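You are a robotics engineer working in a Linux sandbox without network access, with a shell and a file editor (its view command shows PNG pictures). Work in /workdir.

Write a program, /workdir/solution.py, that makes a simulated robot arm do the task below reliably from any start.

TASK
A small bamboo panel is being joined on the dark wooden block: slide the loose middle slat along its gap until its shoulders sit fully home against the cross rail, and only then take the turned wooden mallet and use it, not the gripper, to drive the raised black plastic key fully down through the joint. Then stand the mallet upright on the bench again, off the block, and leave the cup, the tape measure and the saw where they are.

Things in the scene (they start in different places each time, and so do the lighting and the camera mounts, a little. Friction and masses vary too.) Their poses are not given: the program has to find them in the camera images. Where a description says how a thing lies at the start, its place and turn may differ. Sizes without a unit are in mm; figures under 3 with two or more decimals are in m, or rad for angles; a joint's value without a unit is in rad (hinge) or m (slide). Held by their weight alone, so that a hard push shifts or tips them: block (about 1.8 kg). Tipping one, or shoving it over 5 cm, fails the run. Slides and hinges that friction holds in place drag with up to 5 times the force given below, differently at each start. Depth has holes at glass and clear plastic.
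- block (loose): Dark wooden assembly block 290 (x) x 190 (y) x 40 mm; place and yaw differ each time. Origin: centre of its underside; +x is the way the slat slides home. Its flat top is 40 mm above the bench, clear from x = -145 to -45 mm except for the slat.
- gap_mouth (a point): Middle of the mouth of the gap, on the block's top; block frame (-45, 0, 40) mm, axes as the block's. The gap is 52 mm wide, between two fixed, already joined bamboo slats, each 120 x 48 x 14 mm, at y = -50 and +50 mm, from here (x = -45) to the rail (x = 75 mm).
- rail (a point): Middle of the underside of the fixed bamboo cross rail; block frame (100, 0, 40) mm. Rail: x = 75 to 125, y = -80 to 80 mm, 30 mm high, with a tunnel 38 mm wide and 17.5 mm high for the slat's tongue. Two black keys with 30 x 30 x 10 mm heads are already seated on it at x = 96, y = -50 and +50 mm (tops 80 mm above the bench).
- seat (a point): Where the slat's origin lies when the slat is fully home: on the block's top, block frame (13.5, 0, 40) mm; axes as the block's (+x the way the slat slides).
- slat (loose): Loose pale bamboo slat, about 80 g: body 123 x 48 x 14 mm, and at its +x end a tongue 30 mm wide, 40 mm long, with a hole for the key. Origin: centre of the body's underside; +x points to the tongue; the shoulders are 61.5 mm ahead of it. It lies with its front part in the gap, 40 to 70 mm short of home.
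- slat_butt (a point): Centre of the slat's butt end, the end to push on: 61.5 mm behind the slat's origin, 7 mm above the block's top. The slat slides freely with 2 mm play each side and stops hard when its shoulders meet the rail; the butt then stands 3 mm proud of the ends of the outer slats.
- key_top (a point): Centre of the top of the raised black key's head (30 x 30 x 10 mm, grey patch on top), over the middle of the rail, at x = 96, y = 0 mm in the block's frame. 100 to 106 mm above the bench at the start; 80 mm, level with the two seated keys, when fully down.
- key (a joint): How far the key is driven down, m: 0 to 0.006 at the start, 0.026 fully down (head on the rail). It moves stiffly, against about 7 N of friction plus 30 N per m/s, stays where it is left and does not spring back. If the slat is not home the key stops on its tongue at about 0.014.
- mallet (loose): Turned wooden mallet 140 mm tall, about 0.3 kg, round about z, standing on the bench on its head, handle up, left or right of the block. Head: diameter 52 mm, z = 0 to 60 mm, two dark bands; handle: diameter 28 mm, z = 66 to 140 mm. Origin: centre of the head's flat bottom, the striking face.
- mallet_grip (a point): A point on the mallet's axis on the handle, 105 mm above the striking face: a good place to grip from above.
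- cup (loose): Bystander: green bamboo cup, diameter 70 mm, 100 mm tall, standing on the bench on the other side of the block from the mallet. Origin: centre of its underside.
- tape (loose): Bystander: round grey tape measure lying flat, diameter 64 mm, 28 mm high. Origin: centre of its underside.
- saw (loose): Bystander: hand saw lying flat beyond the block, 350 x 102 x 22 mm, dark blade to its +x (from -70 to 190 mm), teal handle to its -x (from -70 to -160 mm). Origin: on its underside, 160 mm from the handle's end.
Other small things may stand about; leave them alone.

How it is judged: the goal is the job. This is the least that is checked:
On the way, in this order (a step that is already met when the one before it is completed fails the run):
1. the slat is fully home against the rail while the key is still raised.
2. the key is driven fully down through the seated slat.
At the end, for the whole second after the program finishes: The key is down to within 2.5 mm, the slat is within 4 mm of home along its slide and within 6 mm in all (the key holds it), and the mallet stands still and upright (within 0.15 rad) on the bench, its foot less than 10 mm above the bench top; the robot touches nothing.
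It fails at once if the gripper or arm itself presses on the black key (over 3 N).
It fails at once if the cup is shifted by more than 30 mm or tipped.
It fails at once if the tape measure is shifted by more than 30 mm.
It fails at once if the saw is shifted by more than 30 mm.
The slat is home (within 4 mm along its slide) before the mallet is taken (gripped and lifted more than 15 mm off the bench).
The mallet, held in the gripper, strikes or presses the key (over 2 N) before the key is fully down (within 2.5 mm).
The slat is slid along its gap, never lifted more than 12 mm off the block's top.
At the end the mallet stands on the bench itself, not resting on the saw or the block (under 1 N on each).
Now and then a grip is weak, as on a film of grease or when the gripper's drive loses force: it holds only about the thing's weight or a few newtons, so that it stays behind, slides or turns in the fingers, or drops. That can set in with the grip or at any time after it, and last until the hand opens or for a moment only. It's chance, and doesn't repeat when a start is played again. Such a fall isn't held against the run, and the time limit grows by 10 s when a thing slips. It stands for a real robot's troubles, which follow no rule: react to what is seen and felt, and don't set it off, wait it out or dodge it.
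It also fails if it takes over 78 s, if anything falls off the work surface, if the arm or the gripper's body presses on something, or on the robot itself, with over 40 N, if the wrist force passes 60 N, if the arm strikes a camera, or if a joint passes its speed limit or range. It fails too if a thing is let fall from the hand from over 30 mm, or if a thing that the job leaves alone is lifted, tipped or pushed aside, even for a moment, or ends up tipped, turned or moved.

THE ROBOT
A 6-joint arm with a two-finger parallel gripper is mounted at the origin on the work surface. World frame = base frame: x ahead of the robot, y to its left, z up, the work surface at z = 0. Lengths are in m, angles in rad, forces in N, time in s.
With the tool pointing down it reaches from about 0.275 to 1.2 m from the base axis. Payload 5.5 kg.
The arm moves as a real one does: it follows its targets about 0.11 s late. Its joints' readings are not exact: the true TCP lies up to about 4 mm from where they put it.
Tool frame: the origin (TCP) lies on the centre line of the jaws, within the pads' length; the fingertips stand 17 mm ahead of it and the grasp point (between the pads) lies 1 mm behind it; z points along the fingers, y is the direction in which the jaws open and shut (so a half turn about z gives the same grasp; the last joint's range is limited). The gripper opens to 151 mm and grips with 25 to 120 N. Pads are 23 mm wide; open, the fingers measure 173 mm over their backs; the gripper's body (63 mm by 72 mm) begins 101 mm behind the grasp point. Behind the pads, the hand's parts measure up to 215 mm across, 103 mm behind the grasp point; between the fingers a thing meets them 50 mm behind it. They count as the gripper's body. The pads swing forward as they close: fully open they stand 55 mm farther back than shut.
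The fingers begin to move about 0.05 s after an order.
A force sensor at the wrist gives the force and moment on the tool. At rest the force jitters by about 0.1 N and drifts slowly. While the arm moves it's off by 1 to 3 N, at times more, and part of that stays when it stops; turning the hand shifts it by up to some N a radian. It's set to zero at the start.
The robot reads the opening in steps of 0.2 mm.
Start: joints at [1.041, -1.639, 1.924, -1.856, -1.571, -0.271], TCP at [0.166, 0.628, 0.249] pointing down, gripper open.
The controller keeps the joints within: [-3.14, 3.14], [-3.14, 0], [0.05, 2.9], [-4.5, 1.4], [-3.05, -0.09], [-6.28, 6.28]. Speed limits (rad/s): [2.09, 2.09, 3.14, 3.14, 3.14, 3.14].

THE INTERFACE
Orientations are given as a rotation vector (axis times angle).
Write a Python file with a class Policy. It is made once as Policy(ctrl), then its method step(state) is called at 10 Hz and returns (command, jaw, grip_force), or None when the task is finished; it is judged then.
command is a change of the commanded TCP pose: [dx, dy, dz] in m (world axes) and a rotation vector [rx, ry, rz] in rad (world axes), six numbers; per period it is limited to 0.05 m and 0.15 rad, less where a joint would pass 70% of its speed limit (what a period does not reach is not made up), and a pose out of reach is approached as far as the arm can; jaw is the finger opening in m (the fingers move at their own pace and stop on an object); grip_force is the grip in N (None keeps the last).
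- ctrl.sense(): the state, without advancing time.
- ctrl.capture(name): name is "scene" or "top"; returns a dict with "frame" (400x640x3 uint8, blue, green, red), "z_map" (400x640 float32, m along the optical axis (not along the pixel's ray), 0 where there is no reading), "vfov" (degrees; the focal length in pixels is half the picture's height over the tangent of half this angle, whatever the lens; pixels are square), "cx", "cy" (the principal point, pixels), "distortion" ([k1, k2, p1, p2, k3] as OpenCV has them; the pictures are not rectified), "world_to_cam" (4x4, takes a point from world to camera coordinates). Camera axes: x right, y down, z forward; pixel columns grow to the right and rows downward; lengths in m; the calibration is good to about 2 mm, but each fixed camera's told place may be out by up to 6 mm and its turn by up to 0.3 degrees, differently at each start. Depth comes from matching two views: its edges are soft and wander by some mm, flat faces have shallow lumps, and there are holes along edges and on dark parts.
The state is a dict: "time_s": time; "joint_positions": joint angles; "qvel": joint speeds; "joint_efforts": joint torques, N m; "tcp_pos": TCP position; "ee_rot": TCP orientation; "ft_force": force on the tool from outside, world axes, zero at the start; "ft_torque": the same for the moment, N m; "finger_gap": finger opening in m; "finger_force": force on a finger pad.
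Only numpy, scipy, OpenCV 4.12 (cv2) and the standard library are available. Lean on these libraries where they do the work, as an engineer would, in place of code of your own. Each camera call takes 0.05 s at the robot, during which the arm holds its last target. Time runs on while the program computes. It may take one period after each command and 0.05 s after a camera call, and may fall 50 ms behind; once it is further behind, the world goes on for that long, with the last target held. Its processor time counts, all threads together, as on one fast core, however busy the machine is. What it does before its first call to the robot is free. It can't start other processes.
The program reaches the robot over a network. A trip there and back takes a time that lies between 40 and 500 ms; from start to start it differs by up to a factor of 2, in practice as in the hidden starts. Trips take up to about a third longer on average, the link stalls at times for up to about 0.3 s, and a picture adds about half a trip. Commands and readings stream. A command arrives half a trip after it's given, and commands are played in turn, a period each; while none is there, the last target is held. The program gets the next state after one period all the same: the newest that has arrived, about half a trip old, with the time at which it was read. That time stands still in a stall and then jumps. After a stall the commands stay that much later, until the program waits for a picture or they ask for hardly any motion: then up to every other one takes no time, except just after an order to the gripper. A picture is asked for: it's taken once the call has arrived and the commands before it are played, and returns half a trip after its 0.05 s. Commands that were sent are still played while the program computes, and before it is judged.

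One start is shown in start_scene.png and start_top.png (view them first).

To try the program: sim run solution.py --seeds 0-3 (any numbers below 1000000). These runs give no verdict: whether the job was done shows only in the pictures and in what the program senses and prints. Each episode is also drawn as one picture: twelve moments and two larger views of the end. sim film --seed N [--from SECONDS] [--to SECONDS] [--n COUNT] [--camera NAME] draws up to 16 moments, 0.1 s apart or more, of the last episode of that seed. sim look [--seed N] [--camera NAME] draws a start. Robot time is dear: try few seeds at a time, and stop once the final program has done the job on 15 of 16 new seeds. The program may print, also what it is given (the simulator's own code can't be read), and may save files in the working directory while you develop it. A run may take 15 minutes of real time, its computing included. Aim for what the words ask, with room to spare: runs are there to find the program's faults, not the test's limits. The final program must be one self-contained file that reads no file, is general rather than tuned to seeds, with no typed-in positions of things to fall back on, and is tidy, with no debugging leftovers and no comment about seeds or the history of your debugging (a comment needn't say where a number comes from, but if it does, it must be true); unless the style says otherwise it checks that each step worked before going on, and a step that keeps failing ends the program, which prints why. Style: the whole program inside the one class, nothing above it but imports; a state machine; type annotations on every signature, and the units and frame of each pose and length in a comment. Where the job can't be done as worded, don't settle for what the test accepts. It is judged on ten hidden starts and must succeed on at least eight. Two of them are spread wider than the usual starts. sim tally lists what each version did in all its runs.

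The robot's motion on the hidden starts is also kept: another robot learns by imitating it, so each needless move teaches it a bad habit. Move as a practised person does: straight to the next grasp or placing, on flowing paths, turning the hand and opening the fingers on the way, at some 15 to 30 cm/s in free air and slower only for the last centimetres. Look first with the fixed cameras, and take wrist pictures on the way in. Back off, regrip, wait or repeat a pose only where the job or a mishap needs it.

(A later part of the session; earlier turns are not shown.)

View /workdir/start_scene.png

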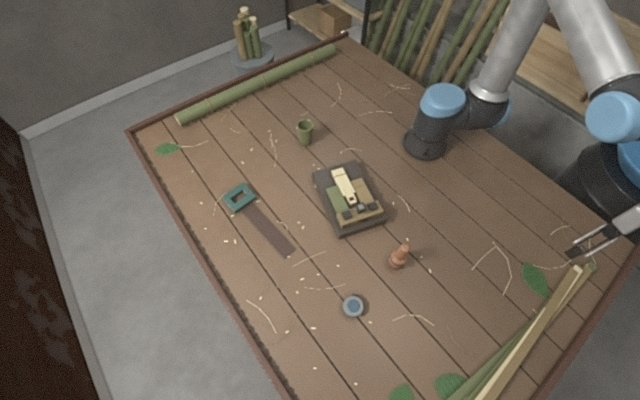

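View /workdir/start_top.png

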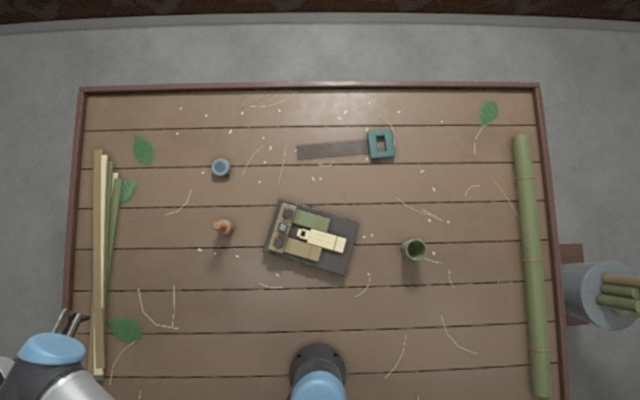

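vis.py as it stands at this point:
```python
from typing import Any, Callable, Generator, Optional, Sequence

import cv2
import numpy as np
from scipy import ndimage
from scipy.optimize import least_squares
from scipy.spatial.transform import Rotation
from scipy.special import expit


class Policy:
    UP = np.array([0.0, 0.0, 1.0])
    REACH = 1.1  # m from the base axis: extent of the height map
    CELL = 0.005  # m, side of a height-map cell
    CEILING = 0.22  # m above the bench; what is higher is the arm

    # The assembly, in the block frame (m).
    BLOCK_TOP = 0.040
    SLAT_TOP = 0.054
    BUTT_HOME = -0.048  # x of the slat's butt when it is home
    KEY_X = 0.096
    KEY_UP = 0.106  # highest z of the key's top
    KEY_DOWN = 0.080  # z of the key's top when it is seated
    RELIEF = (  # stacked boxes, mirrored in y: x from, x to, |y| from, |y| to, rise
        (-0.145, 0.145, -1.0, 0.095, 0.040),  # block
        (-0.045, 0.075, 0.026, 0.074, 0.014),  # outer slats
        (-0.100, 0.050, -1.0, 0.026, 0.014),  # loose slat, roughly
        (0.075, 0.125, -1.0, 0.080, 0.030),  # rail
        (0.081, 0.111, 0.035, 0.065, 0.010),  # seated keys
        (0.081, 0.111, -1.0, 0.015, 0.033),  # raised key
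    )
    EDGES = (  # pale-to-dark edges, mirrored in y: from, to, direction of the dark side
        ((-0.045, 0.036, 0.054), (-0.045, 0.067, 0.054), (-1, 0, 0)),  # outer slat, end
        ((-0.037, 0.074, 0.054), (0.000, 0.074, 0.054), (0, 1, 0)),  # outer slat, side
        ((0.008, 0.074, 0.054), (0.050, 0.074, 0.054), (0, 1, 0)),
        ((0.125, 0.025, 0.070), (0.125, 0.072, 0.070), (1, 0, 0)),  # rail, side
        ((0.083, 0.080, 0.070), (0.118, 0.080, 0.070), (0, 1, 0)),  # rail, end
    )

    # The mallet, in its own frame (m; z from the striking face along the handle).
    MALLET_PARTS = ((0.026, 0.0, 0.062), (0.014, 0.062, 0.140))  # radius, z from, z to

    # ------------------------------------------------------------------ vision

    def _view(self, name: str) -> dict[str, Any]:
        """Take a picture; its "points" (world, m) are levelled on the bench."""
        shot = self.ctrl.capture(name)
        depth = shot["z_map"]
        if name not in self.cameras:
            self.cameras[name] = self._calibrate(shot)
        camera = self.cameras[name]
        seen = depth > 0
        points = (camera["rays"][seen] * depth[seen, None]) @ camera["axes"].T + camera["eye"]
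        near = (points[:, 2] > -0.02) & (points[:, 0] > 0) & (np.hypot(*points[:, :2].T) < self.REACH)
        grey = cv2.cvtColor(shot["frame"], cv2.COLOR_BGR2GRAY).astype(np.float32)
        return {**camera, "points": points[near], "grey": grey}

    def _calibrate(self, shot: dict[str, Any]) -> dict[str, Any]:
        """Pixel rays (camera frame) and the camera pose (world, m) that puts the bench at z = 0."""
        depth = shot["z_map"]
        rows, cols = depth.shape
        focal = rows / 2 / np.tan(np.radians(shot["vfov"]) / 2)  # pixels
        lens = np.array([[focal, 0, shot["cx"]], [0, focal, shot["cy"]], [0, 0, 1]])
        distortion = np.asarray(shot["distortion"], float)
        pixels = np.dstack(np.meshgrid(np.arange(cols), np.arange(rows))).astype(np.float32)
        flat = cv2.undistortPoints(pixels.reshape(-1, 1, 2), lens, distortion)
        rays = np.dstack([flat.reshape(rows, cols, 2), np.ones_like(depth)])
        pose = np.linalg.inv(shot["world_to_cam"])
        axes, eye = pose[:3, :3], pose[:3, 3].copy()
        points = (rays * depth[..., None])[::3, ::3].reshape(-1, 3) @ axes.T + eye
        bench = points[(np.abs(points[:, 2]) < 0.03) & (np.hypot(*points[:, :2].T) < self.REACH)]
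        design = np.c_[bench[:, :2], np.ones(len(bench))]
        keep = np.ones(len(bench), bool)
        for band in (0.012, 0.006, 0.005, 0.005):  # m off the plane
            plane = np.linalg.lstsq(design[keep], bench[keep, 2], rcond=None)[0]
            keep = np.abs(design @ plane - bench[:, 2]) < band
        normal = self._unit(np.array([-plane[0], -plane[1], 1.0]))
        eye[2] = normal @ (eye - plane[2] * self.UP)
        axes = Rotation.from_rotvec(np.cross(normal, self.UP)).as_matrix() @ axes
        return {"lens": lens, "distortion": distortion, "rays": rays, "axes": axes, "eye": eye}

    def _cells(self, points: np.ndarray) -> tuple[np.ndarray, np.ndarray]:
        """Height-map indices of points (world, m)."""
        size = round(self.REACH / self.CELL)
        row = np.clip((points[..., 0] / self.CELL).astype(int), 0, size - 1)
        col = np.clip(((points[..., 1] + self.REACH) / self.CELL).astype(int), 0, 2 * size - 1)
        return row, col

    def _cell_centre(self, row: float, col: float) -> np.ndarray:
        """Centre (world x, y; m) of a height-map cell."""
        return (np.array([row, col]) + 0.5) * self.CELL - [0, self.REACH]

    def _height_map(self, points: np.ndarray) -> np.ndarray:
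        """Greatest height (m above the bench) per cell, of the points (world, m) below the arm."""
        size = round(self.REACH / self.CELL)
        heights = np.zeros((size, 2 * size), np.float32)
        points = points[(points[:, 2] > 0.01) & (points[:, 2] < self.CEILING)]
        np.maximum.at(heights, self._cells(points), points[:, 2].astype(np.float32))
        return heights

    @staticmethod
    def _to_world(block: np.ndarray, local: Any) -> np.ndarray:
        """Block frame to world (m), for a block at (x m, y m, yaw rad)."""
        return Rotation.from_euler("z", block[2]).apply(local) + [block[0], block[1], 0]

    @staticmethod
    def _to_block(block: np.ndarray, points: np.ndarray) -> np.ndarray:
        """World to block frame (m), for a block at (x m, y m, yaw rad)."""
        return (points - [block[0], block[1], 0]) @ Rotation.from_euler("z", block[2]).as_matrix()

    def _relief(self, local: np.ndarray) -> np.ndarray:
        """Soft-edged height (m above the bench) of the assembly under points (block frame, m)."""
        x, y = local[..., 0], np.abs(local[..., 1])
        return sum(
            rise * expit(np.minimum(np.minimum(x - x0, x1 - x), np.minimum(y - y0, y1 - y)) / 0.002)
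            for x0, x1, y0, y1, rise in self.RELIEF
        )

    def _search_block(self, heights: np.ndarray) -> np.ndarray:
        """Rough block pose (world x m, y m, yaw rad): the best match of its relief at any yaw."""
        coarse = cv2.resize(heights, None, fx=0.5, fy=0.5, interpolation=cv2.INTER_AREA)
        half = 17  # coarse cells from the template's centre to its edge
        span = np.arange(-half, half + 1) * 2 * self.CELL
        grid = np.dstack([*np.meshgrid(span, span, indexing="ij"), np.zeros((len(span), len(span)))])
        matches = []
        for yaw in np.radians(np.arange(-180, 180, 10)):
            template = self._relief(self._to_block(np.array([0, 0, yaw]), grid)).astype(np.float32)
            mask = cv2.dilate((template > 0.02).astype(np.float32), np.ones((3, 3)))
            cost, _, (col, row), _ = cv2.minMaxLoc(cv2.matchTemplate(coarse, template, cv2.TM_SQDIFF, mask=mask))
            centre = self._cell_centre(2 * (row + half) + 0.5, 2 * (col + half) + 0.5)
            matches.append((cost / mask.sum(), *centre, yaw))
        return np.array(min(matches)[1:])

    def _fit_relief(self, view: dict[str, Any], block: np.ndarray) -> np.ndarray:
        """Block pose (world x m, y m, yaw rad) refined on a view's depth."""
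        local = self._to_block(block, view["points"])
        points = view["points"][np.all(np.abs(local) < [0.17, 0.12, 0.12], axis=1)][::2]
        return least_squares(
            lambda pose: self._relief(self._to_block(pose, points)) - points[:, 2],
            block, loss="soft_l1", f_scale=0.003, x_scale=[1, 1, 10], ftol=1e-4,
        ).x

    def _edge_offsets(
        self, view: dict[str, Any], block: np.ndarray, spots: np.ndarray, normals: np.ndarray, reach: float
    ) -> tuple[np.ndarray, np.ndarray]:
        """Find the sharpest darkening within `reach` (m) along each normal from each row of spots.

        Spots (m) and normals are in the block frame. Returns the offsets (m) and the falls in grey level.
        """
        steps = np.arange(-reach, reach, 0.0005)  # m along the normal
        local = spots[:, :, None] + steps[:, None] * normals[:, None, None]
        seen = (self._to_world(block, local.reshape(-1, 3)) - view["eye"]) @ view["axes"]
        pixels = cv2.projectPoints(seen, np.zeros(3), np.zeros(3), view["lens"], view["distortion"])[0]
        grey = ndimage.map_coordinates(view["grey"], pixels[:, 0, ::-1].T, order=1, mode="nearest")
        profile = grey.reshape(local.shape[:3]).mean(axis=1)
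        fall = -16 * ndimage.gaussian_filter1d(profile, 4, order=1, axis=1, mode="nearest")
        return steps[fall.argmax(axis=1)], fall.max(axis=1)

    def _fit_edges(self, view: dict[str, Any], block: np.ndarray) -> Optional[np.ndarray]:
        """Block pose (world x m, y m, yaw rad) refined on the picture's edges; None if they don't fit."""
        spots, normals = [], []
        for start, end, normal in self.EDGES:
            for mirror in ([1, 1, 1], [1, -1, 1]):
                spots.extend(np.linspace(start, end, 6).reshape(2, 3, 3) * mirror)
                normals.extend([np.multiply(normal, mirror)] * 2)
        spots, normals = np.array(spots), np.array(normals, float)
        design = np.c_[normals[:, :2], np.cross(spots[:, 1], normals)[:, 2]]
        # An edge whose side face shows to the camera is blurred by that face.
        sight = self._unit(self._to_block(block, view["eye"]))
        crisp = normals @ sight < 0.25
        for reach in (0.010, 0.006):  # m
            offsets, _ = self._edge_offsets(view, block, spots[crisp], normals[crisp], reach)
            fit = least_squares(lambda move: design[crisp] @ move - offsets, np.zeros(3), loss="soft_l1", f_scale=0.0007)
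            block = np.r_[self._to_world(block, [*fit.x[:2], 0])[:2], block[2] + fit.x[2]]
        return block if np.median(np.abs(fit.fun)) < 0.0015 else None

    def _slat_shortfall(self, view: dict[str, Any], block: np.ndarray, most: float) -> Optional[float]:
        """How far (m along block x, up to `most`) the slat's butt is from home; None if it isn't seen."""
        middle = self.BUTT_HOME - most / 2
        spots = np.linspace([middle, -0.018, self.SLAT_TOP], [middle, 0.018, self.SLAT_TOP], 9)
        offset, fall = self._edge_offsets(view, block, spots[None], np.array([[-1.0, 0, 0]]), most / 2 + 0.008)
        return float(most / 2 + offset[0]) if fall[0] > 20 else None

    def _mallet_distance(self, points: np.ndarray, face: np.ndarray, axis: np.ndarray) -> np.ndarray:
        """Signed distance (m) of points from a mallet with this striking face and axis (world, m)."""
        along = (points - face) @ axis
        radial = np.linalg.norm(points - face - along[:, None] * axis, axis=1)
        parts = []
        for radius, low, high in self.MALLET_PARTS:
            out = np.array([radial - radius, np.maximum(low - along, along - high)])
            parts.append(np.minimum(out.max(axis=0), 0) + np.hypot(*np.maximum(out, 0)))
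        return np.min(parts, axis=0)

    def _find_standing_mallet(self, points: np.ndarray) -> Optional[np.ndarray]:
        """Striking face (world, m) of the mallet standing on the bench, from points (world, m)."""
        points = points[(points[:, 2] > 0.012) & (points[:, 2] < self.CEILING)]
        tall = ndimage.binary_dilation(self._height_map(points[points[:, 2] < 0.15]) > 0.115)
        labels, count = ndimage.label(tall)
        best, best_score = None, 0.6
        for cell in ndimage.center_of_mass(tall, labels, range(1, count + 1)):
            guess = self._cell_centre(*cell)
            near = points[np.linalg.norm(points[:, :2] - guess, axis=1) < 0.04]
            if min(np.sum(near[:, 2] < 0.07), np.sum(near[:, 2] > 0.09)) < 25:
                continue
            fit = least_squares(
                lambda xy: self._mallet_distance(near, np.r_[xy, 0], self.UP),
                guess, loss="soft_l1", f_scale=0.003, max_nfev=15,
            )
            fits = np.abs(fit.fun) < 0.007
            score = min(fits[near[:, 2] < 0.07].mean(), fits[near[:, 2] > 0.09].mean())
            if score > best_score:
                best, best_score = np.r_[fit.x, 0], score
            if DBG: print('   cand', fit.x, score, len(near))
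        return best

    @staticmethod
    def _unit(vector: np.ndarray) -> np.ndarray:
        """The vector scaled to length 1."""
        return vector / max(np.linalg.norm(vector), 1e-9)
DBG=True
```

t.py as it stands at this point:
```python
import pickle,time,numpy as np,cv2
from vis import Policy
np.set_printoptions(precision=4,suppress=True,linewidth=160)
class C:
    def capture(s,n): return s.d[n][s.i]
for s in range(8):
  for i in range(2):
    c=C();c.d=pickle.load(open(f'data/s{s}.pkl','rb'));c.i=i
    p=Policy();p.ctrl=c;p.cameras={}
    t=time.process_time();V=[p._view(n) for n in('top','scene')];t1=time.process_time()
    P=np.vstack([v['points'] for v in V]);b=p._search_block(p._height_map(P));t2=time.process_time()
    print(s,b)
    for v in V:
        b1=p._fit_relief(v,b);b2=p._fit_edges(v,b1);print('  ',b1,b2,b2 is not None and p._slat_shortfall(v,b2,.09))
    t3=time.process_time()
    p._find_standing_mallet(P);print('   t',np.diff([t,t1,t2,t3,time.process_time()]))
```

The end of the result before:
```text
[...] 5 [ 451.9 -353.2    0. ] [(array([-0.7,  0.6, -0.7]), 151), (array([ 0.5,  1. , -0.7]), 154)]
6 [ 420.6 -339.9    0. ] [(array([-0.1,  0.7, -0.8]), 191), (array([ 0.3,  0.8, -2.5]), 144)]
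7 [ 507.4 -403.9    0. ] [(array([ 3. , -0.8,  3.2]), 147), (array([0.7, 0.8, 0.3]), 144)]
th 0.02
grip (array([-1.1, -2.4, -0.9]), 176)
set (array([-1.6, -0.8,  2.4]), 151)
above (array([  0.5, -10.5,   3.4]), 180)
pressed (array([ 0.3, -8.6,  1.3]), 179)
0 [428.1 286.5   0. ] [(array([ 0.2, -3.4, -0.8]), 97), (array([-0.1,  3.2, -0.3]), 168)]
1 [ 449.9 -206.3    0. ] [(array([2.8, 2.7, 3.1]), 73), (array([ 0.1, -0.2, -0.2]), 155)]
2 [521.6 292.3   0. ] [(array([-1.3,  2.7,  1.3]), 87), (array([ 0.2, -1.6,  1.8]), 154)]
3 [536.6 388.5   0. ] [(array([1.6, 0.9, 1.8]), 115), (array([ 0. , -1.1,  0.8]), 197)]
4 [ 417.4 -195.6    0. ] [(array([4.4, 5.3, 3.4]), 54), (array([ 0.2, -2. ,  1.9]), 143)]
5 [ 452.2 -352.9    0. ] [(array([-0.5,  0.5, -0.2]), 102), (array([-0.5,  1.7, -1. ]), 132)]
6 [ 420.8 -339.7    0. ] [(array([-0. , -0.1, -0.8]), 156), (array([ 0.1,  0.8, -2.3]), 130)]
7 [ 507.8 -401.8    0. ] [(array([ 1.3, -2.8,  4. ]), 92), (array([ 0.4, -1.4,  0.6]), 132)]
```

```bash
cd /workdir; cat > solution.py <<'E'
from collections import Counter, deque
from itertools import product
from typing import Any, Callable, Generator, Optional

import cv2
import numpy as np
from scipy import ndimage
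from scipy.interpolate import interp1d
from scipy.optimize import least_squares
from scipy.spatial import ConvexHull
from scipy.spatial.transform import Rotation
from scipy.special import expit


class Policy:
    """Slide the slat home, press the key down with the mallet, stand the mallet on the bench.

    A state machine. Each state is a generator that yields one command per period and returns
    the name of the next state:

        survey -> push -> take -> carry -> press -> put_back -> inspect -> done

    After a mishap: regrip (the handle slid while pressing), recover (the mallet left the hand),
    shift and stand (it lies on its side). A state that keeps coming back ends in "failed".

    Units are m, rad, s and N. Poses are in the world (base) frame unless another is named.
    A block pose is (world x m, world y m, yaw rad).
    """

    PERIOD = 0.1  # s between commands
    LAG = 0.4  # s allowed from giving a command to feeling its result
    MAX_VISITS = 4  # entries into one state before giving up

    UP = np.array([0.0, 0.0, 1.0])  # world frame
    REACH = 1.1  # m from the base axis: extent of the height map
    INNER_REACH = 0.35  # m from the base axis that the wrist keeps
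    CELL = 0.005  # m, side of a height-map cell
    CEILING = 0.255  # m above the bench; what is higher is the arm

    # The assembly, in the block frame (m).
    BLOCK_TOP = 0.040
    SLAT_TOP = 0.054
    BUTT_HOME = -0.048  # x of the slat's butt when it is home
    KEY_X = 0.096
    KEY_UP = 0.106  # highest z of the key's top
    KEY_DOWN = 0.080  # z of the key's top when it is seated
    KEY_STROKE = 0.020  # least way that the raised key has to go
    RELIEF = (  # stacked boxes, mirrored in y: x from, x to, |y| from, |y| to, rise
        (-0.145, 0.145, -1.0, 0.095, 0.040),  # block
        (-0.045, 0.075, 0.026, 0.074, 0.014),  # outer slats
        (-0.100, 0.050, -1.0, 0.026, 0.014),  # loose slat, roughly
        (0.075, 0.125, -1.0, 0.080, 0.030),  # rail
        (0.081, 0.111, 0.035, 0.065, 0.010),  # seated keys
        (0.081, 0.111, -1.0, 0.015, 0.033),  # raised key
    )
    EDGES = (  # pale-to-dark edges, mirrored in y: from, to, direction of the dark side
        ((-0.045, 0.036, 0.054), (-0.045, 0.067, 0.054), (-1, 0, 0)),  # outer slat, end
        ((-0.037, 0.074, 0.054), (0.000, 0.074, 0.054), (0, 1, 0)),  # outer slat, side
        ((0.008, 0.074, 0.054), (0.050, 0.074, 0.054), (0, 1, 0)),
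        ((0.125, 0.025, 0.070), (0.125, 0.072, 0.070), (1, 0, 0)),  # rail, side
        ((0.083, 0.080, 0.070), (0.118, 0.080, 0.070), (0, 1, 0)),  # rail, end
    )

    # The mallet, in its own frame (m; z from the striking face along the handle).
    HEAD_RADIUS = 0.026
    MALLET_PARTS = ((HEAD_RADIUS, 0.0, 0.062), (0.014, 0.062, 0.140))  # radius, z from, z to
    GRIP_HEIGHT = 0.102  # z at which the TCP takes the handle

    # The hand, in the tool frame (m).
    FINGERTIP = 0.017  # ahead of the TCP
    PAD_HALF_WIDTH = 0.0115
    WRIST = 0.40  # from the TCP back to the wrist's centre, roughly
    JAW_OPEN = 0.060  # opening that clears the handle
    JAW_EMPTY = 0.015  # narrower than this, the jaws hold nothing

    CRUISE = 0.28  # m/s in free air
    ACCELERATION = 0.7  # m/s^2
    TURN_RATE = 0.7  # rad/s, mean over a move
    GRIP_FORCE = 110.0  # N
    KEY_DRAG = 37.0  # N, the most that a slowly moving key resists

    def __init__(self, ctrl: Any) -> None:
        self.ctrl = ctrl
        self.states = {
            "survey": self._survey, "push": self._push, "take": self._take, "carry": self._carry,
            "press": self._press, "put_back": self._put_back, "inspect": self._inspect,
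            "regrip": self._regrip, "recover": self._recover, "shift": self._shift, "stand": self._stand,
        }
        self.phase = "survey"
        self.running = self._survey()
        self.visits = Counter([self.phase])
        self.trouble = ""  # the latest thing that went wrong

        self.sensed: dict[str, Any] = {}
        self.fresh = True  # whether the reading is newer than the one before
        self.forces: deque[np.ndarray] = deque(maxlen=15)  # latest wrist forces (world, N)
        self.position = np.zeros(3)  # commanded TCP position (world, m)
        self.rotation = Rotation.identity()  # commanded TCP orientation (world)
        self.jaw = 0.0  # commanded opening (m)

        self.cameras: dict[str, dict[str, Any]] = {}
        self.heights = np.zeros((0, 0), np.float32)  # all things but the mallet (m above the bench)
        self.block = np.zeros(3)  # block pose
        self.shortfall = 0.0  # m along block x that the slat lacks of home
        self.hand_offset = np.zeros(3)  # arm's reading minus cameras' reading of a place (world, m)
        self.home = np.zeros(3)  # where the mallet stood at the start (world, m)
        self.face = np.zeros(3)  # striking face of the mallet when last at rest (world, m)
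        self.axis = self.UP  # direction from that face to the handle (world)
        self.hold = self.GRIP_HEIGHT  # m from the TCP down to the held mallet's face
        self.hold_doubt = 0.0  # m by which that may be out
        self.hanging = 0.0  # wrist force (world z, N) with the mallet hanging free
        self.key_touched = False
        self.key_down = False

    def step(self, state: dict[str, Any]) -> Optional[tuple[np.ndarray, float, float]]:
        """One period: (TCP move in world m and rad, jaw opening in m, grip in N); None at the end."""
        if self.sensed:
            self.fresh = state["time_s"] - self.sensed["time_s"] > self.PERIOD / 4
        else:
            self.position, self.rotation = np.array(state["tcp_pos"]), Rotation.from_rotvec(state["ee_rot"])
        self.sensed = state
        self.forces.append(np.array(state["ft_force"]))
        while self.phase in self.states:
            try:
                return next(self.running), self.jaw, self.GRIP_FORCE
            except StopIteration as ended:
                self._enter(ended.value)
        return None

    def _enter(self, phase: str) -> None:
        """Change state, giving up on one that keeps coming back."""
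        self.visits[phase] += 1
        self.phase = phase if self.visits[phase] <= self.MAX_VISITS else "failed"
        if self.phase == "failed":
            print(f"Giving up: {self.trouble}.")
        elif self.phase == "done":
            print("Done: slat home, key down, mallet standing on the bench.")
        else:
            self.running = self.states[phase]()

    def _mishap(self, trouble: str, phase: str) -> str:
        """Report what went wrong; returns the state that deals with it."""
        self.trouble = trouble
        print(f"{self.sensed['time_s']:.1f} s, {self.phase}: {trouble}")
        return phase

    # ------------------------------------------------------------------ states of the job

    def _survey(self) -> Generator[np.ndarray, None, str]:
        """Find the block, the slat and the mallet with both cameras."""
        yield from ()
        views = [self._view("top"), self._view("scene")]
        rough = self._search_block(self._height_map(np.vstack([view["points"] for view in views])))
        fits = [(view, self._fit_edges(view, self._fit_relief(view, rough))) for view in views]
        fits = [(view, block) for view, block in fits if block is not None]
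        shortfalls = [self._slat_shortfall(view, block) for view, block in fits]
        shortfalls = [shortfall for shortfall in shortfalls if shortfall is not None]
        if not shortfalls:
            return self._mishap("the block with its slat is not found", "survey")
        self.shortfall = max(shortfalls)
        self.block = np.mean([block for _, block in fits], axis=0)
        for view, block in fits:  # from here on the cameras agree where the block is
            error = np.r_[block[:2] - self.block[:2], 0]  # world, m
            view["points"] -= error
            self.cameras[view["name"]]["eye"] = view["eye"] - error

        points = np.vstack([view["points"] for view in views])
        face = self._find_standing_mallet(points)
        if face is None:
            return self._mishap("the mallet is not found", "survey")
        self.home = self.face = face
        self.heights = self._obstacles(views)
        return "push"

    def _push(self) -> Generator[np.ndarray, None, str]:
        """Push the slat's butt with the shut fingers until its shoulders meet the rail."""
        self.jaw = 0.0
        along = Rotation.from_euler("z", self.block[2]).apply([1, 0, 0])
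        seat = self.BUTT_HOME - self.PAD_HALF_WIDTH  # TCP x with the slat home (block frame, m)
        height = self.BLOCK_TOP + self.FINGERTIP + 0.006  # TCP z (m), fingertips just clear of the block
        seated = self._to_world(self.block, [seat, 0, height])
        behind = seated - (self.shortfall + 0.016) * along
        path = self._route(behind, self.FINGERTIP + 0.03, onward=seated - 0.008 * along)
        rotation = self._nearest_grasp(self._tool_rotation(along, 0.0))
        creep = 0.009  # m/s
        yield from self._follow(path, rotation, slow=(self.shortfall + 0.02, 0.08), end_speed=creep)

        free = np.median(list(self.forces)[-8:], axis=0)
        felt = yield from self._creep(along, creep, 0.022, lambda: (free - self.forces[-1]) @ along > 2.2)
        shortfall = self._measure(self._slat_shortfall)
        if shortfall is not None:
            self.shortfall = max(shortfall, 0.0)
        if not (felt if shortfall is None else shortfall < 0.003):
            yield from self._follow(self._line(-0.012 * along))
            return self._mishap("the slat is not home", "push")
        if felt:
            offset = self._to_block(self.block, self.position)[0] - seat  # m along block x
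            self.hand_offset = np.clip(offset, -0.006, 0.006) * along
        return "take"

    def _take(self) -> Generator[np.ndarray, None, str]:
        """Grip the standing mallet's handle from above."""
        at_slat = self.visits["take"] == 1  # the fingers back away from the butt before they open
        leave = Rotation.from_euler("z", self.block[2]).apply([-0.010, 0, 0.006]) if at_slat else None
        grip = self.face + self.hand_offset + self.GRIP_HEIGHT * self.UP
        path = self._route(grip, self.FINGERTIP + 0.03, leave=leave, drop=0.085)
        rotation = self._tool_rotation(self.rotation.apply([1, 0, 0]), 0.0)
        for command in self._follow(path, rotation, slow=(0.02, 0.12)):
            if self.position[2] > self.SLAT_TOP + self.FINGERTIP:
                self.jaw = self.JAW_OPEN
            yield command
        if not (yield from self._close()):
            return self._mishap("the grip missed the mallet", "recover")
        self.hold = self.sensed["tcp_pos"][2] - self.face[2]
        self.hold_doubt = 0.004 if self.face[2] > 0 else 0.0015
        return "put_back" if self.key_down else "carry"

    def _carry(self) -> Generator[np.ndarray, None, str]:
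        """Bring the mallet's face down onto the key."""
        above = self._to_world(self.block, [self.KEY_X, 0, self.KEY_UP + self.hold + 0.012])
        path = self._route(above + self.hand_offset, self.hold + 0.04, rise=0.075)
        yield from self._follow(path, slow=(0.012, 0.08), end_speed=0.04, until=self._empty)
        if self._empty():
            return self._mishap("the mallet slipped out of the hand", "recover")
        self.hanging = float(np.median(self.forces, axis=0)[2])
        return "press"

    def _press(self) -> Generator[np.ndarray, None, str]:
        """Drive the key with the mallet until the load rises above the key's sliding drag."""
        trace: list[tuple[float, float]] = []  # (face height m, load N) while on the key
        creep_from = self.KEY_DOWN + self.hold_doubt  # highest face height (m) at which the key may seat
        untouched = self.sensed["tcp_pos"][2] - self.hold  # last face height (m) before contact
        while True:
            if self._empty():
                return self._mishap("the mallet slipped out of the hand", "recover")
            face = self.sensed["tcp_pos"][2] - self.hold  # m above the bench
            load = self.forces[-1][2] - self.hanging  # N
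            if trace or load > 3.5:
                if not trace and not self.key_touched:  # early contact: the mallet hangs lower than it did
                    creep_from = max(creep_from, untouched - self.KEY_STROKE)
                self.key_touched = True
                trace.append((face, load))
            else:
                untouched = face
            sliding = {height: force for height, force in trace if height > face + 0.001}
            drag = min(max(sliding.values()), self.KEY_DRAG) if len(sliding) > 1 else self.KEY_DRAG
            if load > drag + 6:
                break
            if face < self.KEY_DOWN - self.hold_doubt - 0.002 or (len(sliding) > 1 and load < 0.5 * drag):
                return self._mishap("the handle slid in the fingers", "regrip")

            room = self.position[2] - self.hold - creep_from  # m
            peak = min(drag + 38, 52) if room > self.KEY_DOWN - creep_from else min(drag + 30, 52)  # N
            creep = (peak - drag - 6) / (self._stiffness() * self.LAG)  # m/s
            stride = np.clip(room, creep * self.PERIOD, 0.03 * self.PERIOD)  # m
            yield self._command(self.position - self.fresh * stride * self.UP)
        if face > creep_from + 0.002:
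            return self._mishap("the mallet stopped short of the key's seat", "regrip")
        self.hold = self.sensed["tcp_pos"][2] - self.KEY_DOWN
        self.key_down = True
        return "put_back"

    def _put_back(self) -> Generator[np.ndarray, None, str]:
        """Stand the mallet where it stood, after one look at the key and at how the mallet hangs."""
        place = self.home + self.hand_offset
        path = self._route(place + (self.hold + 0.045) * self.UP, self.hold + 0.04, rise=0.07, drop=0.02)
        yield from self._follow(path, until=self._empty)
        if self._empty():
            return self._mishap("the mallet slipped out of the hand", "recover")
        view = self._view("scene")
        seen_hold = self._seen_hold(view, 0.0)
        if seen_hold is not None and abs(seen_hold - self.hold) > 0.004:
            self.hold, self.hold_doubt = seen_hold, 0.004
        proud = self._key_proud(view, self.block)
        if proud is not None and proud > 0.006:
            self.key_down = False
            return self._mishap("the key still stands proud", "carry")
        if not (yield from self._set_down(place + self.hold * self.UP, self.hold_doubt + 0.002)):
            return self._mishap("the mallet did not meet the bench", "recover" if self._empty() else "put_back")
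        return "inspect"

    def _inspect(self) -> Generator[np.ndarray, None, str]:
        """With the hand clear, see that the mallet stands on the bench."""
        yield from ()
        points = np.zeros((0, 3))
        for name in ("scene", "top"):
            points = np.vstack([points, self._view(name, self.position[2] - self.FINGERTIP - 0.01)["points"]])
            near = points[np.linalg.norm(points[:, :2] - self.home[:2], axis=1) < 0.07]
            if self._find_standing_mallet(near) is not None:
                return "done"
        return self._mishap("the mallet is not seen standing in its place", "recover")

    # ------------------------------------------------------------------ states after a mishap

    def _regrip(self) -> Generator[np.ndarray, None, str]:
        """Let the mallet stand on the key between the loosened fingers, and grip it afresh."""
        yield self._command(np.r_[self.position[:2], self.sensed["tcp_pos"][2]])
        yield from self._open(0.045)
        seen_hold = self._seen_hold(self._view("scene"), self.KEY_DOWN)
        if seen_hold is None:
            return self._mishap("the mallet is not seen on the key", "recover")
        face = np.clip(self.position[2] - seen_hold, self.KEY_DOWN, self.KEY_UP)  # m above the bench
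        yield from self._follow(self._line((face + self.GRIP_HEIGHT - self.position[2]) * self.UP))
        if not (yield from self._close()):
            return self._mishap("the grip missed the mallet", "recover")
        self.hold, self.hold_doubt = self.GRIP_HEIGHT, 0.004
        return "press"

    def _recover(self) -> Generator[np.ndarray, None, str]:
        """Raise the empty hand and find the mallet, moving aside if the arm hides it."""
        self.jaw = self.JAW_OPEN
        height = self.CEILING + self.FINGERTIP + 0.01  # TCP z, m
        yield from self._follow(self._line((height - self.position[2]) * self.UP))
        found = self._find_resting_mallet()
        for swing in (0.6, -1.2):  # rad about the base axis
            if found is None:
                yield from self._follow(self._route(Rotation.from_euler("z", swing).apply(self.position), 0.0))
                found = self._find_resting_mallet()
        if found is None:
            return self._mishap("the mallet is not found at rest anywhere", "failed")
        self.face, self.axis = found
        self._measure(self._slat_shortfall)
        if self.axis[2] < 1:
            return "stand"
        if self.key_down and self.face[2] == 0 and np.linalg.norm(self.face - self.home) < 0.03:
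            return "done"
        return "take"

    def _shift(self) -> Generator[np.ndarray, None, str]:
        """Move a mallet that lies awkwardly to its old place, turned so that it can be stood up."""
        grasp = self._choose_grasp(self.face, self.axis, (0.0, 0.25, -0.25), (0.085, 0.100, 0.120, 0.035))
        if grasp is None:
            return self._mishap("there is no room to grip the fallen mallet", "failed")
        rotation, along = grasp
        options = []
        for yaw in np.radians(np.arange(-165, 181, 15)):
            spin = Rotation.from_euler("z", yaw)
            level = self._unit(self.axis * [1, 1, 0])
            axis = spin.apply(level)
            face = self.home + self.HEAD_RADIUS * self.UP - 0.06 * axis
            laid = spin * Rotation.align_vectors(level, self.axis)[0] * rotation
            beneath = self._highest_near(face + np.linspace(0, 0.14, 8)[:, None] * axis, 0.035).max()
            if beneath < 0.015 and self._hand_fits(face + along * axis, laid):
                if self._choose_grasp(face, axis, (np.pi / 4,), (self.GRIP_HEIGHT,)) is not None:
                    options.append((abs(yaw), face + along * axis, laid))
        if not options:
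            return self._mishap("there is no room to lay the mallet down", "failed")
        _, place, laid = min(options, key=lambda option: option[0])
        return (yield from self._transfer(rotation, along, place, laid))

    def _stand(self) -> Generator[np.ndarray, None, str]:
        """Grip a fallen mallet with the hand leaning, and swing it upright onto its old place."""
        slope = np.arccos(self.axis[2])  # rad from upright
        leans = (slope / 2, slope / 2 - 0.15, slope / 2 + 0.15)
        grasp = self._choose_grasp(self.face, self.axis, leans, (self.GRIP_HEIGHT, 0.118))
        if grasp is None or slope > 1.8:
            return "shift"
        rotation, along = grasp
        place = self.home + along * self.UP
        upright = Rotation.align_vectors(self.UP, self.axis)[0] * rotation
        for yaw in sorted(np.radians(np.arange(-165, 181, 15)), key=abs):
            stood = Rotation.from_euler("z", yaw) * upright
            if self._hand_fits(place, stood):
                return (yield from self._transfer(rotation, along, place, stood))
        return self._mishap("there is no room to stand the mallet up", "failed")

    # ------------------------------------------------------------------ handling

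    def _transfer(
        self, rotation: Rotation, along: float, place: np.ndarray, placed: Rotation
    ) -> Generator[np.ndarray, None, str]:
        """Grip the fallen mallet `along` m from its face; set it down with the TCP at `place` (world, m)."""
        self.jaw = self.JAW_OPEN if along > 0.07 else self.JAW_OPEN + 0.02
        grip = self.face + along * self.axis + self.hand_offset + 0.002 * self.UP
        yield from self._follow(self._route(grip, 0.08, drop=0.11), rotation, slow=(0.03, 0.06))
        if not (yield from self._close()):
            return self._mishap("the grip missed the fallen mallet", "recover")
        place = place + self.hand_offset
        path = self._route(place + 0.03 * self.UP, 0.15, rise=0.1, drop=0.07)
        yield from self._follow(path, placed, until=self._empty)
        if not (yield from self._set_down(place, 0.009)):
            return self._mishap("the mallet did not meet the bench", "recover" if self._empty() else "failed")
        return "recover"

    def _set_down(self, place: np.ndarray, doubt: float) -> Generator[np.ndarray, None, bool]:
        """Lower the TCP to within `doubt` m of `place` (world, m), feel for the bench, let go and rise."""
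        hanging = np.median(self.forces, axis=0)[2]  # N
        creep = 35 / (self._stiffness() * self.LAG)  # m/s

        def landed(load: float) -> bool:
            return self._empty() or self.forces[-1][2] - hanging > load

        path = self._line(place + doubt * self.UP - self.position)
        yield from self._follow(path, slow=(0.01, 0.06), end_speed=creep, until=lambda: landed(7.0))
        if not (yield from self._creep(-self.UP, creep, doubt + 0.015, lambda: landed(4.0))) or self._empty():
            return False
        yield self._command(np.r_[self.position[:2], self.sensed["tcp_pos"][2]])
        yield from self._open(max(self.JAW_OPEN, self.sensed["finger_gap"] + 0.03))
        yield from self._follow(self._line(0.085 * self.UP))
        return True

    def _close(self) -> Generator[np.ndarray, None, bool]:
        """Shut the jaws until they stop; returns whether they hold something."""
        self.jaw = 0.0
        for _ in range(20):
            gap = self.sensed["finger_gap"]
            yield self._command(self.position)
            squeezing = self.sensed["finger_force"] > 0.8 * self.GRIP_FORCE
            stopped = self.fresh and self.sensed["finger_force"] > 0.5 and gap - self.sensed["finger_gap"] < 0.0005
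            if squeezing or stopped or self._empty():
                break
        return not self._empty()

    def _open(self, opening: float) -> Generator[np.ndarray, None, None]:
        """Open the jaws to `opening` (m), waiting until they have let go."""
        self.jaw = opening
        held = self.sensed["finger_gap"]  # m
        for _ in range(15):
            yield self._command(self.position)
            if self.sensed["finger_gap"] > held + 0.006:
                break

    def _empty(self) -> bool:
        """Whether the jaws have shut on nothing."""
        return self.sensed["finger_gap"] < self.JAW_EMPTY

    def _stiffness(self) -> float:
        """Vertical stiffness (N/m) at the mallet: the arm, softer as it stretches, and the pads."""
        return 1 / (1.8e-4 * (self.position[:2] @ self.position[:2]) + 1e-5)

    def _tool_rotation(self, heading: np.ndarray, lean: float) -> Rotation:
        """Tool down, jaws across `heading` (world), the wrist leaning `lean` rad towards it."""
        yaw = np.arctan2(heading[1], heading[0])
        return Rotation.from_euler("ZYX", [yaw, lean, np.pi])

    def _nearest_grasp(self, rotation: Rotation) -> Rotation:
        """Of an orientation (world) and its half turn about tool z, the one nearer the present one."""
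        twin = rotation * Rotation.from_euler("z", np.pi)
        return min(rotation, twin, key=lambda option: (option * self.rotation.inv()).magnitude())

    def _choose_grasp(
        self, face: np.ndarray, axis: np.ndarray, leans: tuple[float, ...], places: tuple[float, ...]
    ) -> Optional[tuple[Rotation, float]]:
        """First lean (rad) and place (m from `face` along `axis`, world) that leave the hand room."""
        for along, lean in product(places, leans):
            rotation = self._nearest_grasp(self._tool_rotation(axis, lean))
            if self._hand_fits(face + along * axis, rotation):
                return rotation, along
        return None

    def _hand_fits(self, position: np.ndarray, rotation: Rotation) -> bool:
        """Whether the arm reaches this TCP pose (world, m) with the open hand clear of all things."""
        wrist = position + rotation.apply([0, 0, -self.WRIST])
        if not self.INNER_REACH < np.hypot(*wrist[:2]) < self.REACH:
            return False
        sections = (  # tool frame, m: half size in x, half size in y, z
            (0.012, 0.040, 0.012), (0.015, 0.055, -0.015), (0.020, 0.070, -0.040), (0.025, 0.075, -0.070),
            (0.036, 0.075, -0.100), (0.045, 0.050, -0.150), (0.055, 0.055, -0.200), (0.065, 0.065, -0.260),
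        )
        outline = [(i * x, j * y, z) for x, y, z in sections for i in (-1, 0, 1) for j in (-1, -0.5, 0.5, 1)]
        points = position + rotation.apply(outline)
        return bool(np.all(points[:, 2] > self.heights[self._cells(points)]))

    # ------------------------------------------------------------------ motion

    def _command(self, position: np.ndarray, rotation: Optional[Rotation] = None) -> np.ndarray:
        """The command that moves the TCP's target to this pose (world, m)."""
        rotation = self.rotation if rotation is None else rotation
        command = np.r_[position - self.position, (rotation * self.rotation.inv()).as_rotvec()]
        self.position, self.rotation = position, rotation
        return command

    def _creep(
        self, direction: np.ndarray, speed: float, limit: float, until: Callable[[], bool]
    ) -> Generator[np.ndarray, None, bool]:
        """Feel along `direction` (world) at `speed` m/s for up to `limit` m, only on fresh readings."""
        start = self.position
        while not until():
            if np.linalg.norm(self.position - start) > limit:
                return False
            yield self._command(self.position + self.fresh * speed * self.PERIOD * direction)
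        return True

    def _follow(
        self,
        path: np.ndarray,
        rotation: Optional[Rotation] = None,
        slow: tuple[float, float] = (0.0, CRUISE),
        end_speed: float = 0.0,
        until: Optional[Callable[[], bool]] = None,
    ) -> Generator[np.ndarray, None, None]:
        """Run along a path (world, m), turning to `rotation` on the way.

        `slow` is the length (m) of the last stretch and its speed (m/s); `end_speed` is in m/s.
        """
        run = self._run(path)
        if run[-1] < 0.0005:
            return
        strides = np.diff(run)
        tangents = np.gradient(path, run, axis=0)
        curvature = np.linalg.norm(np.gradient(tangents, run, axis=0), axis=1)  # 1/m
        speed = np.minimum(self.CRUISE, np.sqrt(self.ACCELERATION / (curvature + 1e-6)))
        speed = np.where(run > run[-1] - slow[0], np.minimum(speed, slow[1]), speed)

        first = self.rotation
        turn = np.zeros(3) if rotation is None else (rotation * first.inv()).as_rotvec()
        straight = min(0.06, run[-1] / 4)  # m at each end without turning
        share = np.clip((run - straight) / (run[-1] - 2 * straight), 0, 1)
        turning_speed = (run[-1] - 2 * straight) * self.TURN_RATE / (np.linalg.norm(turn) + 1e-6)
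        speed = np.where((share > 0) & (share < 1), np.minimum(speed, turning_speed), speed)

        speed[0], speed[-1] = 0.0, end_speed
        speed = np.sqrt(np.min(speed**2 + 2 * self.ACCELERATION * np.abs(run - run[:, None]), axis=1))
        times = np.r_[0, np.cumsum(2 * strides / (speed[:-1] + speed[1:]))]
        ticks = np.linspace(0, times[-1], int(np.ceil(times[-1] / self.PERIOD)) + 1)[1:]
        for *position, turned in interp1d(times, np.c_[path, share**2 * (3 - 2 * share)], axis=0)(ticks):
            if until is not None and until():
                return
            yield self._command(np.array(position), Rotation.from_rotvec(turned * turn) * first)

    def _line(self, move: np.ndarray) -> np.ndarray:
        """Straight path from the TCP by `move` (world, m)."""
        return np.linspace(self.position, self.position + move, 40)

    def _route(
        self,
        goal: np.ndarray,
        clearance: float,
        rise: float = 0.0,
        drop: float = 0.0,
        leave: Optional[np.ndarray] = None,
        onward: Optional[np.ndarray] = None,
    ) -> np.ndarray:
        """Flowing path (world, m) to `goal` that takes the TCP `clearance` m over whatever is in the way.

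        It sets out with the move `leave`, rises at least `rise` m, comes down at least `drop` m
        onto the goal and runs on to the point `onward`.
        """
        start = self.position if leave is None else self.position + leave
        share = np.linspace(0, 1, 60)
        track = np.linspace(start, goal, len(share))
        radius = np.hypot(*track[:, :2].T)
        nearest = radius.argmin()
        bulge = min(self.INNER_REACH, radius[0], radius[-1]) - radius[nearest]  # m away from the base
        if bulge > 0:
            arch = np.sin(np.pi * share) / max(np.sin(np.pi * share[nearest]), 0.5)
            track += bulge * arch[:, None] * self._unit(track[nearest] * [1, 1, 0])

        least = self._highest_near(track, 0.06) + clearance
        least[[0, -1]] = np.maximum(least[[0, -1]], [start[2] + rise, goal[2] + drop])
        hull = np.sort(ConvexHull(np.r_[np.c_[share, least], [[0, -1], [1, -1]]]).vertices)[:-2]
        track[:, 2] = np.interp(share, share[hull], least[hull])

        corners = np.vstack([self.position, start, track, goal, goal if onward is None else onward])
        run = self._run(corners)
        even = np.linspace(0, run[-1], int(run[-1] / 0.002) + 3)
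        path = np.column_stack([np.interp(even, run, column) for column in corners.T])
        # Corners are rounded widely in free air and tightly near the start and the goal.
        width = np.clip(0.3 * np.minimum(even, run[-2] - even), 0.005, 0.04)  # m
        width = np.minimum(width, 0.3 * np.minimum(even, run[-1] - even) + 1e-6)
        weights = np.exp(-0.5 * ((even - even[:, None]) / width[:, None]) ** 2)
        return weights @ path / weights.sum(axis=1, keepdims=True)

    def _highest_near(self, points: np.ndarray, radius: float) -> np.ndarray:
        """Height (m above the bench) of the tallest thing within `radius` m of each point (world, m)."""
        size = 2 * round(radius / self.CELL) + 1
        disc = cv2.getStructuringElement(cv2.MORPH_ELLIPSE, (size, size))
        return cv2.dilate(self.heights, disc)[self._cells(points)].astype(float)

    @staticmethod
    def _run(path: np.ndarray) -> np.ndarray:
        """Distance (m) along a path to each of its points."""
        return np.r_[0, np.cumsum(np.linalg.norm(np.diff(path, axis=0), axis=1))]

E
python3 - <<'E'
v=open('/workdir/vision.txt').read()
a=v.index('    def _view');b=v.index('    def _calibrate')
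v=v[:a]+'''    def _view(self, name: str, ceiling: float = CEILING) -> dict[str, Any]:
        """Take a picture. Its "points" (world, m) leave out the arm: all above `ceiling` m, and its fringe."""
        shot = self.ctrl.capture(name)
        if name not in self.cameras:
            self.cameras[name] = self._calibrate(shot)
        camera = self.cameras[name]
        points = (camera["rays"] * shot["z_map"][..., None]) @ camera["axes"].T + camera["eye"]
        seen = shot["z_map"] > 0
        arm = cv2.dilate((seen & (points[..., 2] > ceiling)).astype(np.uint8), np.ones((7, 7))) > 0
        x, y, z = np.moveaxis(points, 2, 0)
        keep = seen & ~arm & (z > -0.02) & (x > 0) & (x**2 + y**2 < self.REACH**2)
        grey = cv2.cvtColor(shot["frame"], cv2.COLOR_BGR2GRAY).astype(np.float32)
        return {**camera, "name": name, "points": points[keep], "grey": grey}

    def _measure(self, gauge: Callable[[dict[str, Any], np.ndarray], Optional[float]]) -> Optional[float]:
        """Find the block again and read a length (m) off it, with the first camera that can."""
        for name in ("scene", "top"):
            view = self._view(name)
            block = self._fit_edges(view, self.block)
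            length = None if block is None else gauge(view, block)
            if length is not None:
                self.block = block
                return length
        return None

'''+v[b:]
v=v.replace('''of the points (world, m) below the arm."""''','''of points (world, m)."""''').replace("points = points[(points[:, 2] > 0.01) & (points[:, 2] < self.CEILING)]","points = points[points[:, 2] > 0.01]")
v=v.replace("points = points[(points[:, 2] > 0.012) & (points[:, 2] < self.CEILING)]","points = points[points[:, 2] > 0.012]")
v=v.replace("            if DBG: print('   cand', fit.x, score, len(near))\n","")
v=v.replace('''block: np.ndarray, most: float) -> Optional[float]:
        """How far (m along block x, up to `most`) the slat's butt is from home; None if it isn't seen."""
''','''block: np.ndarray) -> Optional[float]:
        """How far (m along block x) the slat's butt is from home; None if it isn't seen."""
        most = 0.085  # m
''')
v=v.replace('''    @staticmethod
    def _to_world''','''    def _obstacles(self, views: list[dict[str, Any]]) -> np.ndarray:
        """Height map (m above the bench) without the standing mallet, its blurred rim and stray specks."""
        points = np.vstack([view["points"] for view in views])
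        others = points[np.linalg.norm(points[:, :2] - self.home[:2], axis=1) > 0.045]
        return cv2.medianBlur(cv2.morphologyEx(self._height_map(others), cv2.MORPH_CLOSE, np.ones((3, 3))), 3)

    @staticmethod
    def _to_world''')
v=v.replace('''    def _mallet_distance''','''    def _key_proud(self, view: dict[str, Any], block: np.ndarray) -> Optional[float]:
        """How far (m) the middle key stands above the two seated ones; None if one is hidden."""
        local = self._to_block(block, view["points"])
        tops = []
        for y in (-0.05, 0.0, 0.05):  # block frame, m
            patch = local[np.all(np.abs(local - [self.KEY_X, y, 0.09]) < [0.009, 0.009, 0.025], axis=1)]
            if len(patch) < 10:
                return None
            tops.append(np.median(patch[:, 2]))
        return float(tops[1] - (tops[0] + tops[2]) / 2)

    def _mallet_distance''')
v=v.replace('''    @staticmethod
    def _unit''','''    def _seen_hold(self, view: dict[str, Any], floor: float) -> Optional[float]:
        """How far (m) below the TCP the upright mallet's face is, from its head above z = `floor` m."""
        points = view["points"]
        beneath = np.linalg.norm(points[:, :2] - (self.position - self.hand_offset)[:2], axis=1) < 0.04
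        head = points[beneath & (points[:, 2] > floor + 0.01) & (points[:, 2] < self.position[2] - 0.02)]
        if len(head) < 50:
            return None
        fit = least_squares(
            lambda face: self._mallet_distance(head, face, self.UP),
            np.r_[self.position[:2], np.median(head[:, 2]) - 0.05], loss="soft_l1", f_scale=0.002,
        )
        return float(self.position[2] - fit.x[2]) if np.median(np.abs(fit.fun)) < 0.004 else None

    def _find_resting_mallet(self) -> Optional[tuple[np.ndarray, np.ndarray]]:
        """Face (world, m) and axis of a dropped mallet, once it is seen to have stopped rolling."""
        before = None
        for _ in range(12):
            found = self._find_dropped_mallet(np.vstack([self._view(name)["points"] for name in self.cameras]))
            if found is None or found[1][2] == 1:
                return found
            if before is not None and np.linalg.norm(found[0] - before[0]) < 0.004:
                return found
            before = found
        return None

    def _find_dropped_mallet(self, points: np.ndarray) -> Optional[tuple[np.ndarray, np.ndarray]]:
        """Face (world, m) and axis of the mallet in any pose, among points that are new since the survey."""
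        points = points[points[:, 2] > self._highest_near(points, 0.01) + 0.014]
        labels, count = ndimage.label(ndimage.binary_dilation(self._height_map(points) > 0))
        best, best_cost = None, 0.0
        for label in range(1, count + 1):
            blob = points[labels[self._cells(points)] == label]
            if len(blob) < 120:
                continue
            centre = np.median(blob, axis=0)
            longest = np.linalg.svd(blob - centre, full_matrices=False)[2][0]
            for axis in (self.UP, longest, -longest):
                fit = least_squares(
                    lambda pose: np.r_[
                        self._mallet_distance(blob, pose[:3], self._unit(pose[3:])), np.linalg.norm(pose[3:]) - 0.1
                    ],
                    np.r_[centre - 0.055 * axis, 0.1 * axis], loss="soft_l1", f_scale=0.002, max_nfev=25,
                )
                face, direction = fit.x[:3], self._unit(fit.x[3:])
                fits = np.abs(fit.fun[:-1]) < 0.006
                along = (blob[fits] - face) @ direction  # m
                whole = np.sum(along < 0.06) > 50 and np.sum(along > 0.1) > 20
                cost = np.sum(np.minimum(np.abs(fit.fun) - 0.006, 0))
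                if whole and fits.mean() > 0.65 and cost < best_cost:
                    best, best_cost = (face, direction), cost
        return None if best is None else self._settle(*best)

    def _settle(self, face: np.ndarray, axis: np.ndarray) -> tuple[np.ndarray, np.ndarray]:
        """Snap a measured mallet pose (world, m) to standing, or to lying on the bench, if it is near one."""
        middle = face + 0.06 * axis
        if axis[2] > 0.95:
            return np.r_[middle[:2], face[2] if face[2] > 0.012 else 0.0], self.UP
        if abs(axis[2]) < 0.15 and middle[2] < self.HEAD_RADIUS + 0.008:
            axis = self._unit(axis * [1, 1, 0])
            return np.r_[middle[:2], self.HEAD_RADIUS] - 0.06 * axis, axis
        return face, axis

    @staticmethod
    def _unit''')
open('/workdir/solution.py','a').write(v)
E
cat > wrap.txt <<'E'


import pickle, time
np.set_printoptions(precision=4,suppress=True)
Base=Policy
class Rec:
    def __init__(s,c,p): s.c=c;s.p=p
    def capture(s,n):
        r=s.c.capture(n);s.p.shots.append((s.p.phase,n,s.p.position.copy(),r));return r
    def sense(s): return s.c.sense()
class Policy(Base):
    def __init__(s,c):
        s.shots=[];s.log=[];super().__init__(Rec(c,s));s.n=0
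        for f in('_slat_shortfall','_key_proud','_seen_hold','_find_standing_mallet','_find_dropped_mallet'):
            def w(*a,f=f,g=getattr(s,f)):
                r=g(*a);print('   ',f,round(r,4) if isinstance(r,float) else r,end=';');return r
            setattr(s,f,w)
    def _enter(s,p):
        s.n=0
        print('\n%.1f %s'%(s.sensed['time_s'],p),{'push':s.block,'take':s.hand_offset,'carry':round(s.hold,4),'put_back':round(s.hold,4)}.get(p,''),end=' ');super()._enter(p)
    def fault(s,r): return r
    def step(s,st):
        r=super().step(st);s.n+=1
        s.log.append((s.phase,st['time_s'],s.position.copy(),st['tcp_pos'],st['ft_force'],st['ft_torque'],st['finger_gap'],st['finger_force'],st['joint_positions']))
        if r is None:
            n='/workdir/data/r_%d.pkl'%(time.time_ns()%10**8);pickle.dump((s.log,s.shots,s.heights),open(n,'wb'));print(n)
            return r
        return s.fault(r)
E
cat > run.sh <<'E'
#!/bin/bash
cat solution.py wrap.txt $2 > dev.py
sim run dev.py --seeds $1 > out.txt 2>&1
awk '/^seed [0-9]+:/{s=$2+0} /data\/r_/{system("mv "$NF" data/run"s".pkl");next} /drawn|printed:/{next} NF{print}' out.txt
E
cat > lg.py <<'E'
import pickle,numpy as np,sys
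np.set_printoptions(precision=1,suppress=True,linewidth=200,floatmode='fixed')
L=pickle.load(open(f'data/run{sys.argv[1]}.pkl','rb'))[0]
for t,ts,c,p,f,m,g,ff,q in L:
    if float(sys.argv[2])<=ts<=float(sys.argv[3]): print(t,'%.2f'%ts,'%.1f'%(c[2]*1e3),p*1e3,f,m*10,'%.1f %.1f'%(g*1e3,ff))
E
chmod +x run.sh; ./run.sh 1-4
```

```text
seed 1: ran (23.42 s, 0.17 s of it while the program computed)
  peaks (forces smoothed over 0.04 s; joint_speed as a share of its limit): {'wrist_N': 23.14, 'joint_speed': 0.33}
        _slat_shortfall 0.062;    _slat_shortfall 0.063;    _find_standing_mallet [ 0.4496 -0.2071  0.    ];
    0.0 push [0.4428 0.0567 1.9343]     _slat_shortfall 0.002;
    6.2 take [-0.0008  0.0021  0.    ] 
    8.9 carry 0.1026 
    11.4 press  
    14.2 put_back 0.1024     _seen_hold 0.1113;    _key_proud 0.003;
    21.9 inspect      _find_standing_mallet [ 0.4491 -0.2085  0.    ];
    21.9 done  Done: slat home, key down, mallet standing on the bench.
seed 2: ran (23.12 s, 0.19 s of it while the program computed)
  peaks (forces smoothed over 0.04 s; joint_speed as a share of its limit): {'wrist_N': 22.9, 'joint_speed': 0.3}
        _slat_shortfall 0.0535;    _slat_shortfall 0.0535;    _find_standing_mallet [0.5208 0.2936 0.    ];
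    0.0 push [0.6104 0.031  1.2406]     _slat_shortfall 0.0015;
    6.2 take [0.0007 0.0019 0.    ] 
    9.3 carry 0.1026 10.0 s, carry: the mallet slipped out of the hand
    10.0 recover      _find_dropped_mallet (array([0.5209, 0.2911, 0.    ]), array([0., 0., 1.]));    _slat_shortfall 0.0015;
    10.8 take [0.0007 0.0019 0.    ] 
    12.9 carry 0.1027 
    14.7 press  
    16.8 put_back 0.1025     _seen_hold 0.1035;    _key_proud -0.001;
    21.5 inspect      _find_standing_mallet [0.5224 0.294  0.    ];
    21.5 done  Done: slat home, key down, mallet standing on the bench.
seed 3: ran (22.7 s, 0.23 s of it while the program computed)
  peaks (forces smoothed over 0.04 s; joint_speed as a share of its limit): {'wrist_N': 22.26, 'joint_speed': 0.37}
        _slat_shortfall 0.069;    _slat_shortfall 0.069;    _find_standing_mallet [0.5372 0.3884 0.    ];
    0.0 push [0.4367 0.0169 1.6395]     _slat_shortfall 0.001;
    6.2 take [-0.0001  0.0014  0.    ] 
    9.8 carry 0.1026 
    11.9 press  
    15.0 put_back 0.1025     _seen_hold None;    _key_proud 0.003;
    19.6 inspect      _find_standing_mallet None;    _find_standing_mallet None;19.6 s, inspect: the mallet is not seen standing in its place
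    19.6 recover      _find_dropped_mallet (array([0.5371, 0.3869, 0.    ]), array([0., 0., 1.]));    _slat_shortfall 0.0015;
    20.7 done  Done: slat home, key down, mallet standing on the bench.
seed 4: ran (20.49 s, 0.19 s of it while the program computed)
  peaks (forces smoothed over 0.04 s; joint_speed as a share of its limit): {'wrist_N': 22.32, 'joint_speed': 0.29}
        _slat_shortfall 0.052;    _slat_shortfall 0.0525;    _find_standing_mallet [ 0.4162 -0.1931  0.    ];
    0.0 push [0.5982 0.1059 1.2328]     _slat_shortfall 0.0015;
    6.2 take [0.0006 0.0017 0.    ] 
    9.2 carry 0.1027 
    11.8 press  
    13.7 put_back 0.1023     _seen_hold 0.1041;    _key_proud 0.0022;
    19.0 inspect      _find_standing_mallet [ 0.4158 -0.1956  0.    ];
    19.0 done  Done: slat home, key down, mallet standing on the bench.
4 run
```

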